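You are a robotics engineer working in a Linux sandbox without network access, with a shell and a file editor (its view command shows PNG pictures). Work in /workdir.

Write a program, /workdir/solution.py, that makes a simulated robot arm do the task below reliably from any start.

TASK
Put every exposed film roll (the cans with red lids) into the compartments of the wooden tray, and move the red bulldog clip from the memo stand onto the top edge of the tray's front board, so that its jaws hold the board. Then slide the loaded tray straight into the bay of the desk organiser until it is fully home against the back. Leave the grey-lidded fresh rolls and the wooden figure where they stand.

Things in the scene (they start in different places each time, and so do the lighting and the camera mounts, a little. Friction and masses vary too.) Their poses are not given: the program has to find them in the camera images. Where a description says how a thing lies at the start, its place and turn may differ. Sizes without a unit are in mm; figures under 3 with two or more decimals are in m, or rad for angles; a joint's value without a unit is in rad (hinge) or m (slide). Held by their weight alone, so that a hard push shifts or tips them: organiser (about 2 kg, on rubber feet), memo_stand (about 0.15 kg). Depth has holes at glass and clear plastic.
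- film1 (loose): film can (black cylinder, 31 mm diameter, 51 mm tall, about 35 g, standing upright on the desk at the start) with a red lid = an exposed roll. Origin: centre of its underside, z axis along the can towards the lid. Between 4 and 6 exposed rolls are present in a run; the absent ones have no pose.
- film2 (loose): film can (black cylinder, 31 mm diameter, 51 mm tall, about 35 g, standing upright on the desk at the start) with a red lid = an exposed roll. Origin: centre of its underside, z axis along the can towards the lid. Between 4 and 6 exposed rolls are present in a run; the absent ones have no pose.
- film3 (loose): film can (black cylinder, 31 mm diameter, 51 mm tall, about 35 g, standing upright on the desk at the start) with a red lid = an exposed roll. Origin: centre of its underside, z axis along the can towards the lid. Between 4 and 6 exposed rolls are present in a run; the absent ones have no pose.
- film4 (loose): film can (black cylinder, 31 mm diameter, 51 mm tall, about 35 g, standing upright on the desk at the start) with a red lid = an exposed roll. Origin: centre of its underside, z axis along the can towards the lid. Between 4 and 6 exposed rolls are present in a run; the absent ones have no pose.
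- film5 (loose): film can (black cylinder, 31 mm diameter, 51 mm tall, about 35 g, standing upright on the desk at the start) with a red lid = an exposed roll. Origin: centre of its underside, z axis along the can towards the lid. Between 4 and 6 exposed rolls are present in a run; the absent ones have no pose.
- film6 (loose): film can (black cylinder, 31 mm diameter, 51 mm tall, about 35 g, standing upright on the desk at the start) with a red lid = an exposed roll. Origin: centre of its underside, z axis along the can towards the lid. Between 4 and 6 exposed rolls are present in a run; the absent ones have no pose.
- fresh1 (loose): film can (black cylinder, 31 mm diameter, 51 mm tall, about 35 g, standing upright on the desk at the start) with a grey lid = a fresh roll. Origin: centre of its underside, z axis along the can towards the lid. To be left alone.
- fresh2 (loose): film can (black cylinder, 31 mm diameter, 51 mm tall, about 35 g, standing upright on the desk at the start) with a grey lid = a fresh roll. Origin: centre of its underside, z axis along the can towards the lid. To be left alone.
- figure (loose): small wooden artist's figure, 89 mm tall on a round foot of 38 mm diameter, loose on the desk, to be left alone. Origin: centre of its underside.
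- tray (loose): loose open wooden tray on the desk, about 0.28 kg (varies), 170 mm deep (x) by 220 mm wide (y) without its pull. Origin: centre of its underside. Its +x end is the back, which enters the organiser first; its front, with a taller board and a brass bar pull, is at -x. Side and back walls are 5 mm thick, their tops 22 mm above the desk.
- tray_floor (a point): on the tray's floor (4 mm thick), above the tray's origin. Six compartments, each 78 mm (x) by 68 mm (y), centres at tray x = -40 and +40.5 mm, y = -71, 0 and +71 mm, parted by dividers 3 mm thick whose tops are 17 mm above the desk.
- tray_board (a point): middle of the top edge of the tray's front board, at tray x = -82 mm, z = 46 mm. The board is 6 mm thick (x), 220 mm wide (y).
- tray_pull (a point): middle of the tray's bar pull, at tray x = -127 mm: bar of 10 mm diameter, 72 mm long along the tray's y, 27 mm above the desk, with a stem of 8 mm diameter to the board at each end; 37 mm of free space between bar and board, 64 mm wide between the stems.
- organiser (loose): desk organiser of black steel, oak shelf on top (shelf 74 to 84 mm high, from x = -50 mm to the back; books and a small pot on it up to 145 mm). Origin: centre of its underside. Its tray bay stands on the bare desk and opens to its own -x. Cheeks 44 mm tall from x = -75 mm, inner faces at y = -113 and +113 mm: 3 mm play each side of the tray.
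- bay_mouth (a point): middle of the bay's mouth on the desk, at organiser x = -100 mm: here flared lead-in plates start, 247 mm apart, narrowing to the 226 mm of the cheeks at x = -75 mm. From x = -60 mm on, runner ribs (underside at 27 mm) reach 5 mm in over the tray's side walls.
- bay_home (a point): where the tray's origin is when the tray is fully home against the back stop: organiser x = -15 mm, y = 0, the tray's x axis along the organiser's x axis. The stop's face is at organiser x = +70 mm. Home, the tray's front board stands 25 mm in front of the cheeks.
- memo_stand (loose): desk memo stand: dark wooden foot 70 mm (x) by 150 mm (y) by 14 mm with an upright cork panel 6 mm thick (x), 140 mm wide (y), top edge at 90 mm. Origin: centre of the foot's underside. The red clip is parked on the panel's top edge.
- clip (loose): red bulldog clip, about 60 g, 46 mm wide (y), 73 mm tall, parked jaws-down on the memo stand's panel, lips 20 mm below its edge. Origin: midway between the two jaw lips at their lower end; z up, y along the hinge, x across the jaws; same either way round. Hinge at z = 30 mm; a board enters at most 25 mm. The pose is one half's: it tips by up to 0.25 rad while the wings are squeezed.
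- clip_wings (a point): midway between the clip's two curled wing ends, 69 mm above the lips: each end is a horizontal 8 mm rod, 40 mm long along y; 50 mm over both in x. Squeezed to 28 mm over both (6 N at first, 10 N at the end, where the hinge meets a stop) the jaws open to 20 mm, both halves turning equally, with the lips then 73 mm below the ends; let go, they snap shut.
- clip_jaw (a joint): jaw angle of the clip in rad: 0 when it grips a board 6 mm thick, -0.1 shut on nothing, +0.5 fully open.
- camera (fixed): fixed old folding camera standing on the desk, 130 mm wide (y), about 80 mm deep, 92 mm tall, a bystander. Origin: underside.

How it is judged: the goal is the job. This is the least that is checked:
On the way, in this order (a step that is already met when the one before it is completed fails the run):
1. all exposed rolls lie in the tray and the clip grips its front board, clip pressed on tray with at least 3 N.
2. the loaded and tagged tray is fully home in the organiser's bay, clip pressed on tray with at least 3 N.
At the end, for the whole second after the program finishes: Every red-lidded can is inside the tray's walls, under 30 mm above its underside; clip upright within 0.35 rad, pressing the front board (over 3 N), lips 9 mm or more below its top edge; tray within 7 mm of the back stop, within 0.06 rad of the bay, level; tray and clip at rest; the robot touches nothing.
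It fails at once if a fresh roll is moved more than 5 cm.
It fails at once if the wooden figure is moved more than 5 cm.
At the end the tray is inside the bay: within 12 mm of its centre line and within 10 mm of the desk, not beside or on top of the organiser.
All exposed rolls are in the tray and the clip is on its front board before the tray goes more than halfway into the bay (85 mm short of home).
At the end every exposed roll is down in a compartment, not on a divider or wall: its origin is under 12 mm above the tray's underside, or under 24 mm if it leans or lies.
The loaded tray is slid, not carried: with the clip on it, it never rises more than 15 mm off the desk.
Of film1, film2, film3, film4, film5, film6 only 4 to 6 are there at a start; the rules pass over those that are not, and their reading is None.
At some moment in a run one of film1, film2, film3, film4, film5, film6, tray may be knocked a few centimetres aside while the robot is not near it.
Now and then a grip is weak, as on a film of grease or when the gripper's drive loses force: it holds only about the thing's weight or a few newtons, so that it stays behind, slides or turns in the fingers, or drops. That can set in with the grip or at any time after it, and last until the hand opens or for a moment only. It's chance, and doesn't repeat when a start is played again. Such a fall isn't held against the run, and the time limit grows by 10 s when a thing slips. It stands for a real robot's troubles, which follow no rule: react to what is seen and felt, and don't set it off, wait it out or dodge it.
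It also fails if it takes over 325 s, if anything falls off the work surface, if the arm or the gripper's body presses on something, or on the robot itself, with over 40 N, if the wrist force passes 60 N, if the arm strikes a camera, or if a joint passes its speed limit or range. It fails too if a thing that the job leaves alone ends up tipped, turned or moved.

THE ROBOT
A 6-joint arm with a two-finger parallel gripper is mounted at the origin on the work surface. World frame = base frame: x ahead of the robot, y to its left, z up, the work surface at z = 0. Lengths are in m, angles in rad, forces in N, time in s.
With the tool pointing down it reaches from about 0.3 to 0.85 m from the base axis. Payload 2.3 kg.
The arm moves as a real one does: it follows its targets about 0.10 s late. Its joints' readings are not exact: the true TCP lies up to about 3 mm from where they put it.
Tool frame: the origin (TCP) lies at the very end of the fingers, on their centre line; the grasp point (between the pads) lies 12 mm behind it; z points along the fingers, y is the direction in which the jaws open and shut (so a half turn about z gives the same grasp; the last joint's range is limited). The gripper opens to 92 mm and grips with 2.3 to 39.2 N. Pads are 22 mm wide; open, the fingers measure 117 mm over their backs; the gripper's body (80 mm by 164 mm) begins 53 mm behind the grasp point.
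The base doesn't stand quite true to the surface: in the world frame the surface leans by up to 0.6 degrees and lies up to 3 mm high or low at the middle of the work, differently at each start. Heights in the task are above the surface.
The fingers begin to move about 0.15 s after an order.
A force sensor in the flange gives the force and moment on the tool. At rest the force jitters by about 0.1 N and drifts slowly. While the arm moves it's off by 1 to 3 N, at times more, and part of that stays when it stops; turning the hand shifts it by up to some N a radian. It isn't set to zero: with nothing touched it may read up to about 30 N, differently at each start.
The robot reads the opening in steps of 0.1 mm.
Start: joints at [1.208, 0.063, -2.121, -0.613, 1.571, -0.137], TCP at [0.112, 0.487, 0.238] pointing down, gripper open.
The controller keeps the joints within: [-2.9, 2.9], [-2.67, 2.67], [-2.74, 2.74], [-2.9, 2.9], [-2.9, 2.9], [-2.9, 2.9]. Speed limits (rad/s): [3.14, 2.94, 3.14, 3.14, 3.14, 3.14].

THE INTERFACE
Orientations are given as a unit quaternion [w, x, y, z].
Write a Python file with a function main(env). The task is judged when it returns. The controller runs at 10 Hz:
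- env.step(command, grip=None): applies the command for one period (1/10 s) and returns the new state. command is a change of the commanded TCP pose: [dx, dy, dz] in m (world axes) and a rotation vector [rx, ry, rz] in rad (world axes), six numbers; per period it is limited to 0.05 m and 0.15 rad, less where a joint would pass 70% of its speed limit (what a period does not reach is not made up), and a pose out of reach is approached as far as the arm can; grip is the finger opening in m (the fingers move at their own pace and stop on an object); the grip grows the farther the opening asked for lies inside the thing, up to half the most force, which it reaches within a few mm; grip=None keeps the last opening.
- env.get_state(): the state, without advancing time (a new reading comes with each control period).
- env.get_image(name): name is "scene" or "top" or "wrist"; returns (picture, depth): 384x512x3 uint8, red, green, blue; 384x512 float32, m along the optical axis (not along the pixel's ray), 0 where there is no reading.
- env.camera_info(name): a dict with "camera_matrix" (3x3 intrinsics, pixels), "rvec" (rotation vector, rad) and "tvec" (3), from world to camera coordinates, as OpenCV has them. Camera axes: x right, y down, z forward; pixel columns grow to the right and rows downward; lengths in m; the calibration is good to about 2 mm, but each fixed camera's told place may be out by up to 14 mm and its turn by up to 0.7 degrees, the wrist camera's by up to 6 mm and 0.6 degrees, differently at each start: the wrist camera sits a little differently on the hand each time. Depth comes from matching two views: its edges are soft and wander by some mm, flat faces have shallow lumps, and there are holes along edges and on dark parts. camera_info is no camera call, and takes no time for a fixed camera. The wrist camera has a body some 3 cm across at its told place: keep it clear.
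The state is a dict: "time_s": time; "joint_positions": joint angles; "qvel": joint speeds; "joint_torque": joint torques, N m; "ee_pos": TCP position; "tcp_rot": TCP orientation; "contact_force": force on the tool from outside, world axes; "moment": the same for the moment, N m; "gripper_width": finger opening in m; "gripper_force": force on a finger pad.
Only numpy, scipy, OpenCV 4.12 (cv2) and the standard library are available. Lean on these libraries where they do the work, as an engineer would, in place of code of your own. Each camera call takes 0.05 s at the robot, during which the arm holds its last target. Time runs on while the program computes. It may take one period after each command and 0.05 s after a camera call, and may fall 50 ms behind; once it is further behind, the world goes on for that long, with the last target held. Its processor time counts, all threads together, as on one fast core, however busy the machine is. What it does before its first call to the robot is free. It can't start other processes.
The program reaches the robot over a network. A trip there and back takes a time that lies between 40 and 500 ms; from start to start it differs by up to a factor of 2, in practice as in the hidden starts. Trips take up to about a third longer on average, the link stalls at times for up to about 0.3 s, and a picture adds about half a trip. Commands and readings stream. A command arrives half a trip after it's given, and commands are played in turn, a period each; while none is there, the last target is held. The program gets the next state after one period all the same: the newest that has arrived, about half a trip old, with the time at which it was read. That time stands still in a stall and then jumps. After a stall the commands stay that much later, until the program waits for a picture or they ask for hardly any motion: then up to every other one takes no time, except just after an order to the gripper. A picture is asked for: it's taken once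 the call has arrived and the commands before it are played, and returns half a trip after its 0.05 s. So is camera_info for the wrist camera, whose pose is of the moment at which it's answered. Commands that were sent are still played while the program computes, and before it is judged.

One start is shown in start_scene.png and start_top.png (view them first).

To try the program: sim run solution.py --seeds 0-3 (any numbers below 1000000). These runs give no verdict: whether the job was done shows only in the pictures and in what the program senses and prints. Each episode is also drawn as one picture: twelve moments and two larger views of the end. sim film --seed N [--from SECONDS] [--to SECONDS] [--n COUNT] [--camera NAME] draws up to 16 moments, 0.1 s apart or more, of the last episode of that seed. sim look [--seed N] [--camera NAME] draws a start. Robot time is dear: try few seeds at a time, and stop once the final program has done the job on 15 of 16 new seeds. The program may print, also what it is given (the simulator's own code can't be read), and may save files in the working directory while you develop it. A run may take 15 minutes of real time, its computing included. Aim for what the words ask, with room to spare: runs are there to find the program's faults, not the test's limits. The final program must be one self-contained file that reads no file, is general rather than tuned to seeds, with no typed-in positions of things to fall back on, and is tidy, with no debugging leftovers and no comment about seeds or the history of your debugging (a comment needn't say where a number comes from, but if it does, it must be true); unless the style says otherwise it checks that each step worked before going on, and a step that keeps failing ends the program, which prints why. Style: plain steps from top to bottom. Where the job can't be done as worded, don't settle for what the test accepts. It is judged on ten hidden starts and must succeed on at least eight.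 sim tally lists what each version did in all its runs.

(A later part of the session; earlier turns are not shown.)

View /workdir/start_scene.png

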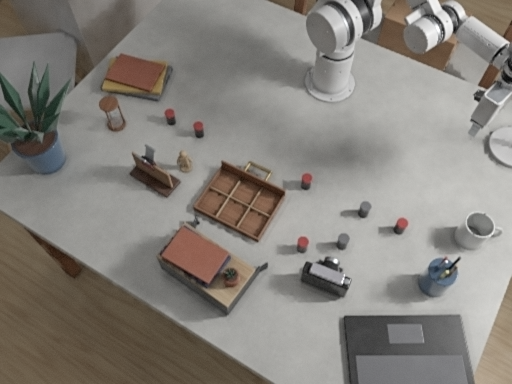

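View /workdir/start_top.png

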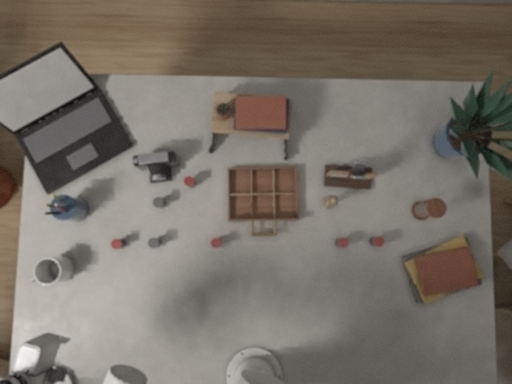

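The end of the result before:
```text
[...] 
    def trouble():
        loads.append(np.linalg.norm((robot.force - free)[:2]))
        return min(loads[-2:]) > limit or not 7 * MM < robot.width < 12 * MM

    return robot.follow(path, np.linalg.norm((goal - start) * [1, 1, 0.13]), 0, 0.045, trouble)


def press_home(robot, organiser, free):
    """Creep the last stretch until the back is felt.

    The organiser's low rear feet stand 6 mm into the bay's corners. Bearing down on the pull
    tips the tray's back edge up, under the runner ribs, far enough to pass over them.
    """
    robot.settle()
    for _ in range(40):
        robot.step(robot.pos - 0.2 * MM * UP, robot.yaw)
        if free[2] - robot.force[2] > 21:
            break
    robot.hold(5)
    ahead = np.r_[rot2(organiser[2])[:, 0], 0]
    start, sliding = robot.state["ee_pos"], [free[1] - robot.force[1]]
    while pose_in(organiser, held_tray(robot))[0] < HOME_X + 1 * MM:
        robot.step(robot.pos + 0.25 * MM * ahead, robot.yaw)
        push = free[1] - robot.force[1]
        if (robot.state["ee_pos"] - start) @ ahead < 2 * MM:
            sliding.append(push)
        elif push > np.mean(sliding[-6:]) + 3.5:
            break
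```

```bash
cd /workdir && sed -n 1100,1171p solution.py; python3 -m pyflakes solution.py; awk 'length>118' solution.py | wc -l; sim tally; python3 - <<E
from lg import *
L=load('b8fbf8')
print(type(L))
E
cat lg.py
```

```text

def stow_tray(robot, tray, organiser):
    """Line the tray up with the bay, slide it in and see that it is home."""
    for _ in range(2 * TRIES):
        x, y, yaw = pose_in(organiser, tray)
        robot.say(f"tray {(HOME_X - x) / MM:.1f} mm short of home, {y / MM:.1f} mm aside, turned {yaw:.3f} rad")
        lined_up = abs(y) < 5 * MM and abs(yaw) < 0.035
        if lined_up and HOME_X - x < 3 * MM:
            return tray
        if lined_up:
            route = [pose_from(organiser, [stop, 0, 0]) for stop in (np.clip(x, STAGE_X, CREEP_X), CREEP_X)]
        else:
            route = plan_slide(robot, tray, organiser)
        if take_pull(robot, tray):
            free = robot.mean_force()
            if not all(slide(robot, goal, free, 7.0 if lined_up else 10.0) for goal in route):
                robot.say("the tray jammed or twisted in the fingers")
            elif lined_up:
                press_home(robot, organiser, free)
            robot.settle()
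            tray = held_tray(robot)
        robot.grip(28 * MM)
        robot.rise(0.125)

        if pose_in(organiser, tray)[0] < -0.16:
            _, tray = see_tray(robot, tray, -0.07, 0, QUARTER)
        else:
            view = robot.look_from(tray, -0.075, -0.02, QUARTER, 0.19)
            tray, organiser = fit_front(view, tray), follow_shelf(view, organiser)
            if tray is None:
                raise Failure("the tray's front is not to be seen at the bay")
    raise Failure("the tray cannot be brought home")


def check_clip(robot, tray):
    """See that the clip still sits deep on the board of the stowed tray."""
    robot.grip(0.07)
    view = robot.look_from(tray, -0.09, -0.05, QUARTER, 0.19)
    wings = find_wings(view, pose_from(tray, [BOARD_X, 0, 0]), BOARD_TOP)
    if wings is None or BOARD_TOP + CLIP_TALL - wings[2] < 10 * MM:
        raise Failure("the clip is no longer seated on the board")


def main(env):
    robot = Robot(env)
    try:
        # 1. Find things, calibrate the wrist camera and bring the top camera into line with it.
        spots, tray, rough, stand = find_layout(robot)
        tray = calibrate(robot, tray)
        organiser = see_organiser(robot, rough)
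        robot.top_shift = organiser[:2] - rough[:2]
        for places in (spots, stand[:2], robot.obstacles[:, :2]):
            places += robot.top_shift
        places = robot.obstacles[:, :2]
        robot.bystanders = KDTree(places[KDTree(spots).query(places)[0] > 0.032])

        # 2. Put the exposed rolls into the tray.
        loaded = load_rolls(robot, tray, spots, len(spots))

        # 3. Move the clip onto the front board.
        tray = move_clip(robot, stand, loaded)
        if np.linalg.norm(tray[:2] - loaded[:2]) > 8 * MM:
            robot.say("the tray has been knocked; checking the rolls again")
            tray = load_rolls(robot, tray, [], len(spots), clipped=True)
            robot.forget(to_world(tray, [BOARD_X, CLIP_Y]), 0.06, above=0.03)

        # 4. Slide the tray home.
        tray = stow_tray(robot, tray, organiser)
        check_clip(robot, tray)
        robot.say("done")
    except Failure as reason:
        robot.say(f"stopped: {reason}")
0
versions 1-4: 17 runs
version 5, dev.py: 1 runs, on seeds 4; peak wrist force 12 N, highest fall 0 mm, largest shift of a thing to be left alone 0 mm
version 6, dev.py: 1 runs, on seeds 9; peak wrist force 1 N, highest fall 0 mm, largest shift of a thing to be left alone 0 mm
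version 7, dev.py: 1 runs, on seeds 9; peak wrist force 1 N, highest fall 0 mm, largest shift of a thing to be left alone 0 mm
version 8, dev.py: 1 runs, on seeds 9; peak wrist force 26 N, highest fall 0 mm, largest shift of a thing to be left alone 0 mm
version 9, dev.py: 2 runs, on seeds 2-3; peak wrist force 33 N, highest fall 0 mm, largest shift of a thing to be left alone 0 mm
version 10, dev.py: 1 runs, on seeds 5; peak wrist force 28 N, highest fall 74 mm, largest shift of a thing to be left alone 0 mm
version 11, dev.py: 4 runs, on seeds 100-103; peak wrist force 33 N, highest fall 0 mm, largest shift of a thing to be left alone 0 mm
version 12, dev.py: 1 runs, on seeds 101; peak wrist force 29 N, highest fall 62 mm, largest shift of a thing to be left alone 0 mm
version 13, dev.py: 1 runs, on seeds 8; peak wrist force 2 N, highest fall 119 mm, largest shift of a thing to be left alone 0 mm
version 14, dev.py: 1 runs, on seeds 8; peak wrist force 27 N, highest fall 119 mm, largest shift of a thing to be left alone 0 mm
version 15, dev.py: 1 runs, on seeds 10; peak wrist force 62 N, highest fall 8 mm, largest shift of a thing to be left alone 0 mm
version 16, dev.py: 1 runs, on seeds 10; peak wrist force 2 N, highest fall 8 mm, largest shift of a thing to be left alone 0 mm
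The program as it stands hasn't run.
<class 'dict'>
from solution import *
import pickle,sys
from v import hm
np.set_printoptions(precision=4,suppress=True,linewidth=220)
def load(h): return pickle.load(open(f'd/r_{h}.pkl','rb'))
def view(L,k):
    m=L['ims'][k]
    def isr(p): return m['tcp'][2]-p[...,2]<.008+m['hang']*(np.linalg.norm(p[...,:2]-m['tcp'][:2],axis=2)<.04)
    return View(m['im'],m['K'],m['rot'],m['pos'],isr)
def sheet(L,ks,out='m.png',cols=4,depth=False):
    T=[]
    for k in ks:
        im=L['ims'][k]['im'][0][...,::-1].copy();cv2.putText(im,f"{k} {L['ims'][k]['t']:.0f}s",(5,20),0,.6,(0,255,0),2);T.append(im)
        if depth: v=view(L,k);T.append(hm(v.height,v.firm,-.01,.15))
    while len(T)%cols:T.append(T[0]*0)
    cv2.imwrite(out,np.vstack([np.hstack(T[i:i+cols]) for i in range(0,len(T),cols)]))
def steps(L,a,b,e=1):
    S=np.array(L['steps']);S=S[(S[:,0]>a)&(S[:,0]<b)][::e]
    for s in S: print(f"{s[0]:.1f} cmd {s[1]*1e3:.1f} {s[2]*1e3:.1f} {s[3]*1e3:.1f} {s[4]:.3f} err",np.round((s[5:8]-s[1:4])*1e3,1),'F',np.round(s[8:11],1),f"w {s[11]*1e3:.1f} g {s[12]:.1f}",np.round(s[13:],2))
if __name__=='__main__': sheet(load(sys.argv[1]),list(map(int,sys.argv[2:])))
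def top(L,k):
    c=L['top'];return View(L['ims'][k]['im'],np.asarray(c['camera_matrix']),*camera_pose(c),lambda p:p[...,2]>9)
```

```bash
cd /workdir && python3 - <<E
from lg import *
L=load('b8fbf8')
S=np.array(L['steps'])
# moments with light grip
m=(S[:,11]>0.029)&(S[:,11]<0.033)&(S[:,3]<0.065)
t=S[m,0]
i=np.where((S[1:,12]<15)&(S[:-1,12]>=15))[0]
print(S[i,0])
steps(L,S[i[-1],0]-0.6,S[i[-1],0]+3,2)
E
sim run solution.py --seeds 200-203
```

```text
[ 29.9333  60.8     75.2083  89.9917 105.2583 126.6417]
126.2 cmd 534.3 119.7 43.2 0.129 err [-0.3  0.   3.5] F [  8.3 -20.6  -9.8] w 30.6 g 19.6 [-0.72  0.3  -0.27]
126.3 cmd 534.3 119.7 43.2 0.129 err [-0.5 -0.   0. ] F [  8.  -18.4  -9.9] w 30.6 g 19.6 [-0.71  0.32 -0.22]
126.5 cmd 534.3 119.7 43.2 0.129 err [-0.3  0.   0.1] F [  7.7 -18.8  -9.7] w 30.6 g 19.6 [-0.7   0.31 -0.21]
126.7 cmd 534.3 119.7 43.2 0.129 err [-0.2  0.   0.1] F [  8.1 -18.2  -9.6] w 30.7 g 7.3 [-0.72  0.3  -0.22]
126.9 cmd 534.3 119.7 43.2 0.129 err [0.1 0.1 0.4] F [  8.2 -18.3 -10.4] w 39.3 g 0.0 [-0.71  0.33 -0.22]
127.1 cmd 534.3 119.7 61.6 0.129 err [  0.2   0.1 -17.9] F [  8.  -18.2 -10. ] w 39.6 g 0.0 [-0.71  0.32 -0.21]
127.3 cmd 534.3 119.7 95.7 0.129 err [ -0.5  -0.  -37.5] F [  8.5 -18.4 -10.2] w 39.6 g 0.0 [-0.73  0.32 -0.23]
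127.5 cmd 534.3 119.7 114.1 0.129 err [  0.8   0.1 -20. ] F [  8.8 -18.2  -9.8] w 39.6 g 0.0 [-0.7   0.32 -0.21]
127.7 cmd 531.2 129.6 116.3 0.150 err [ 5.4 -9.6  1. ] F [  8.6 -18.6 -10.4] w 39.6 g 0.0 [-0.69  0.31 -0.22]
127.9 cmd 521.4 156.8 122.5 0.207 err [ 11.  -29.5  -6.6] F [  8.3 -19.3 -10.1] w 39.6 g 0.0 [-0.76  0.3  -0.23]
128.1 cmd 504.0 196.9 131.8 0.294 err [ 19.3 -45.1 -11.4] F [  9.8 -17.9 -10.9] w 39.6 g 0.0 [-0.74  0.27 -0.18]
128.3 cmd 477.5 245.2 143.7 0.404 err [ 28.3 -51.3 -12.4] F [ 11.5 -16.6 -11. ] w 39.6 g 0.0 [-0.76  0.25 -0.11]
128.5 cmd 441.4 296.6 157.3 0.530 err [ 40.  -57.2 -15. ] F [ 10.4 -15.8 -10.1] w 39.6 g 0.0 [-0.76  0.2  -0.06]
128.8 cmd 396.5 346.3 172.0 0.667 err [ 48.5 -53.7 -15.6] F [ 13.6 -15.4 -11.3] w 39.6 g 0.0 [-0.74  0.16  0.05]
128.9 cmd 344.8 390.5 187.1 0.807 err [ 58.  -49.9 -16.6] F [ 16.  -11.9 -10.1] w 39.6 g 0.0 [-0.75  0.1   0.11]
129.1 cmd 289.8 426.4 201.8 0.944 err [ 63.9 -42.8 -17.2] F [ 16.4 -13.6 -10.8] w 39.6 g 0.0 [-0.73  0.06  0.2 ]
129.3 cmd 235.6 453.0 215.4 1.071 err [ 58.2 -29.8 -15.6] F [ 18.6  -7.2 -10.3] w 39.6 g 0.0 [-0.74 -0.01  0.27]
129.6 cmd 186.7 470.5 227.2 1.181 err [ 52.9 -20.  -13.5] F [ 17.8  -6.2 -11.9] w 39.6 g 0.0 [-0.74 -0.07  0.33]
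seed 200: ran (171.07 s, 2.53 s of it while the program computed)
  peaks (forces smoothed over 0.04 s; joint_speed as a share of its limit): {'wrist_N': 1.84, 'joint_speed': 0.4}
  printed:
       0.0 s  13 exposed rolls on the desk
      34.7 s  the grip is weak; taking a new one
      89.2 s  no exposed roll at rest at that place
      90.2 s  no exposed roll at rest at that place
      91.2 s  no exposed roll at rest at that place
      92.3 s  no exposed roll at rest at that place
      93.2 s  no exposed roll at rest at that place
      94.1 s  no exposed roll at rest at that place
      95.1 s  no exposed roll at rest at that place
      96.0 s  no exposed roll at rest at that place
     106.9 s  5 rolls down in the tray, 0 to fetch
     114.0 s  5 rolls down in the tray, 0 to fetch
     121.1 s  5 rolls down in the tray, 0 to fetch
     128.2 s  5 rolls down in the tray, 1 to fetch
     131.7 s  no exposed roll at rest at that place
     141.8 s  5 rolls down in the tray, 0 to fetch
     149.0 s  5 rolls down in the tray, 0 to fetch
     156.0 s  5 rolls down in the tray, 1 to fetch
     159.4 s  no exposed roll at rest at that place
     169.7 s  5 rolls down in the tray, 0 to fetch
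     169.7 s  stopped: not all exposed rolls could be brought into compartments
seed 201: ran (189.48 s, 3.38 s of it while the program computed)
  peaks (forces smoothed over 0.04 s; joint_speed as a share of its limit): {'wrist_N': 1.75, 'joint_speed': 0.4}
  printed:
       0.0 s  6 exposed rolls on the desk
      75.6 s  the roll is not where it was; looking again
      92.3 s  no exposed roll at rest at that place
     102.9 s  5 rolls down in the tray, 3 to fetch
     106.5 s  no exposed roll at rest at that place
     107.9 s  no exposed roll at rest at that place
     108.9 s  no exposed roll at rest at that place
     118.9 s  5 rolls down in the tray, 1 to fetch
     122.3 s  no exposed roll at rest at that place
     132.3 s  5 rolls down in the tray, 0 to fetch
     139.5 s  5 rolls down in the tray, 0 to fetch
     146.5 s  5 rolls down in the tray, 1 to fetch
     150.2 s  no exposed roll at rest at that place
     160.7 s  5 rolls down in the tray, 0 to fetch
     168.0 s  5 rolls down in the tray, 6 to fetch
     171.5 s  no exposed roll at rest at that place
     172.8 s  no exposed roll at rest at that place
     174.0 s  no exposed roll at rest at that place
     175.3 s  no exposed roll at rest at that place
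     176.8 s  no exposed roll at rest at that place
     178.0 s  no exposed roll at rest at that place
     188.0 s  5 rolls down in the tray, 0 to fetch
     188.0 s  stopped: not all exposed rolls could be brought into compartments
seed 202: ran (138.94 s, 1.81 s of it while the program computed)
  peaks (forces smoothed over 0.04 s; joint_speed as a share of its limit): {'wrist_N': 29.66, 'joint_speed': 0.44}
  printed:
       0.0 s  4 exposed rolls on the desk
      45.7 s  the roll is not where it was; looking again
      74.2 s  the roll was not set down cleanly
      81.0 s  4 rolls down in the tray, 0 to fetch
     103.8 s  the clip's lips are 18 mm below the board's edge
     103.8 s  tray 161.6 mm short of home, 3.1 mm aside, turned 0.509 rad
     113.9 s  tray 180.2 mm short of home, 1.4 mm aside, turned 0.011 rad
     135.9 s  tray -0.1 mm short of home, 1.2 mm aside, turned 0.002 rad
     137.6 s  done
seed 203: ran (135.51 s, 1.72 s of it while the program computed)
  peaks (forces smoothed over 0.04 s; joint_speed as a share of its limit): {'wrist_N': 28.42, 'joint_speed': 0.4}
  printed:
       0.0 s  4 exposed rolls on the desk
      21.9 s  the grip is weak; taking a new one
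      25.7 s  the tray is not where it was; looking again
      83.9 s  4 rolls down in the tray, 0 to fetch
     100.3 s  the clip's lips are 18 mm below the board's edge
     100.3 s  tray 229.3 mm short of home, 19.7 mm aside, turned 0.208 rad
     110.2 s  tray 199.1 mm short of home, 2.0 mm aside, turned 0.009 rad
     132.5 s  tray 0.2 mm short of home, 0.7 mm aside, turned -0.000 rad
     134.2 s  done
seed 200 drawn, picture: /workdir/pics/film_37_200.png
seed 201 drawn, picture: /workdir/pics/film_37_201.png
seed 202 drawn, picture: /workdir/pics/film_37_202.png
seed 203 drawn, picture: /workdir/pics/film_37_203.png
4 run
```

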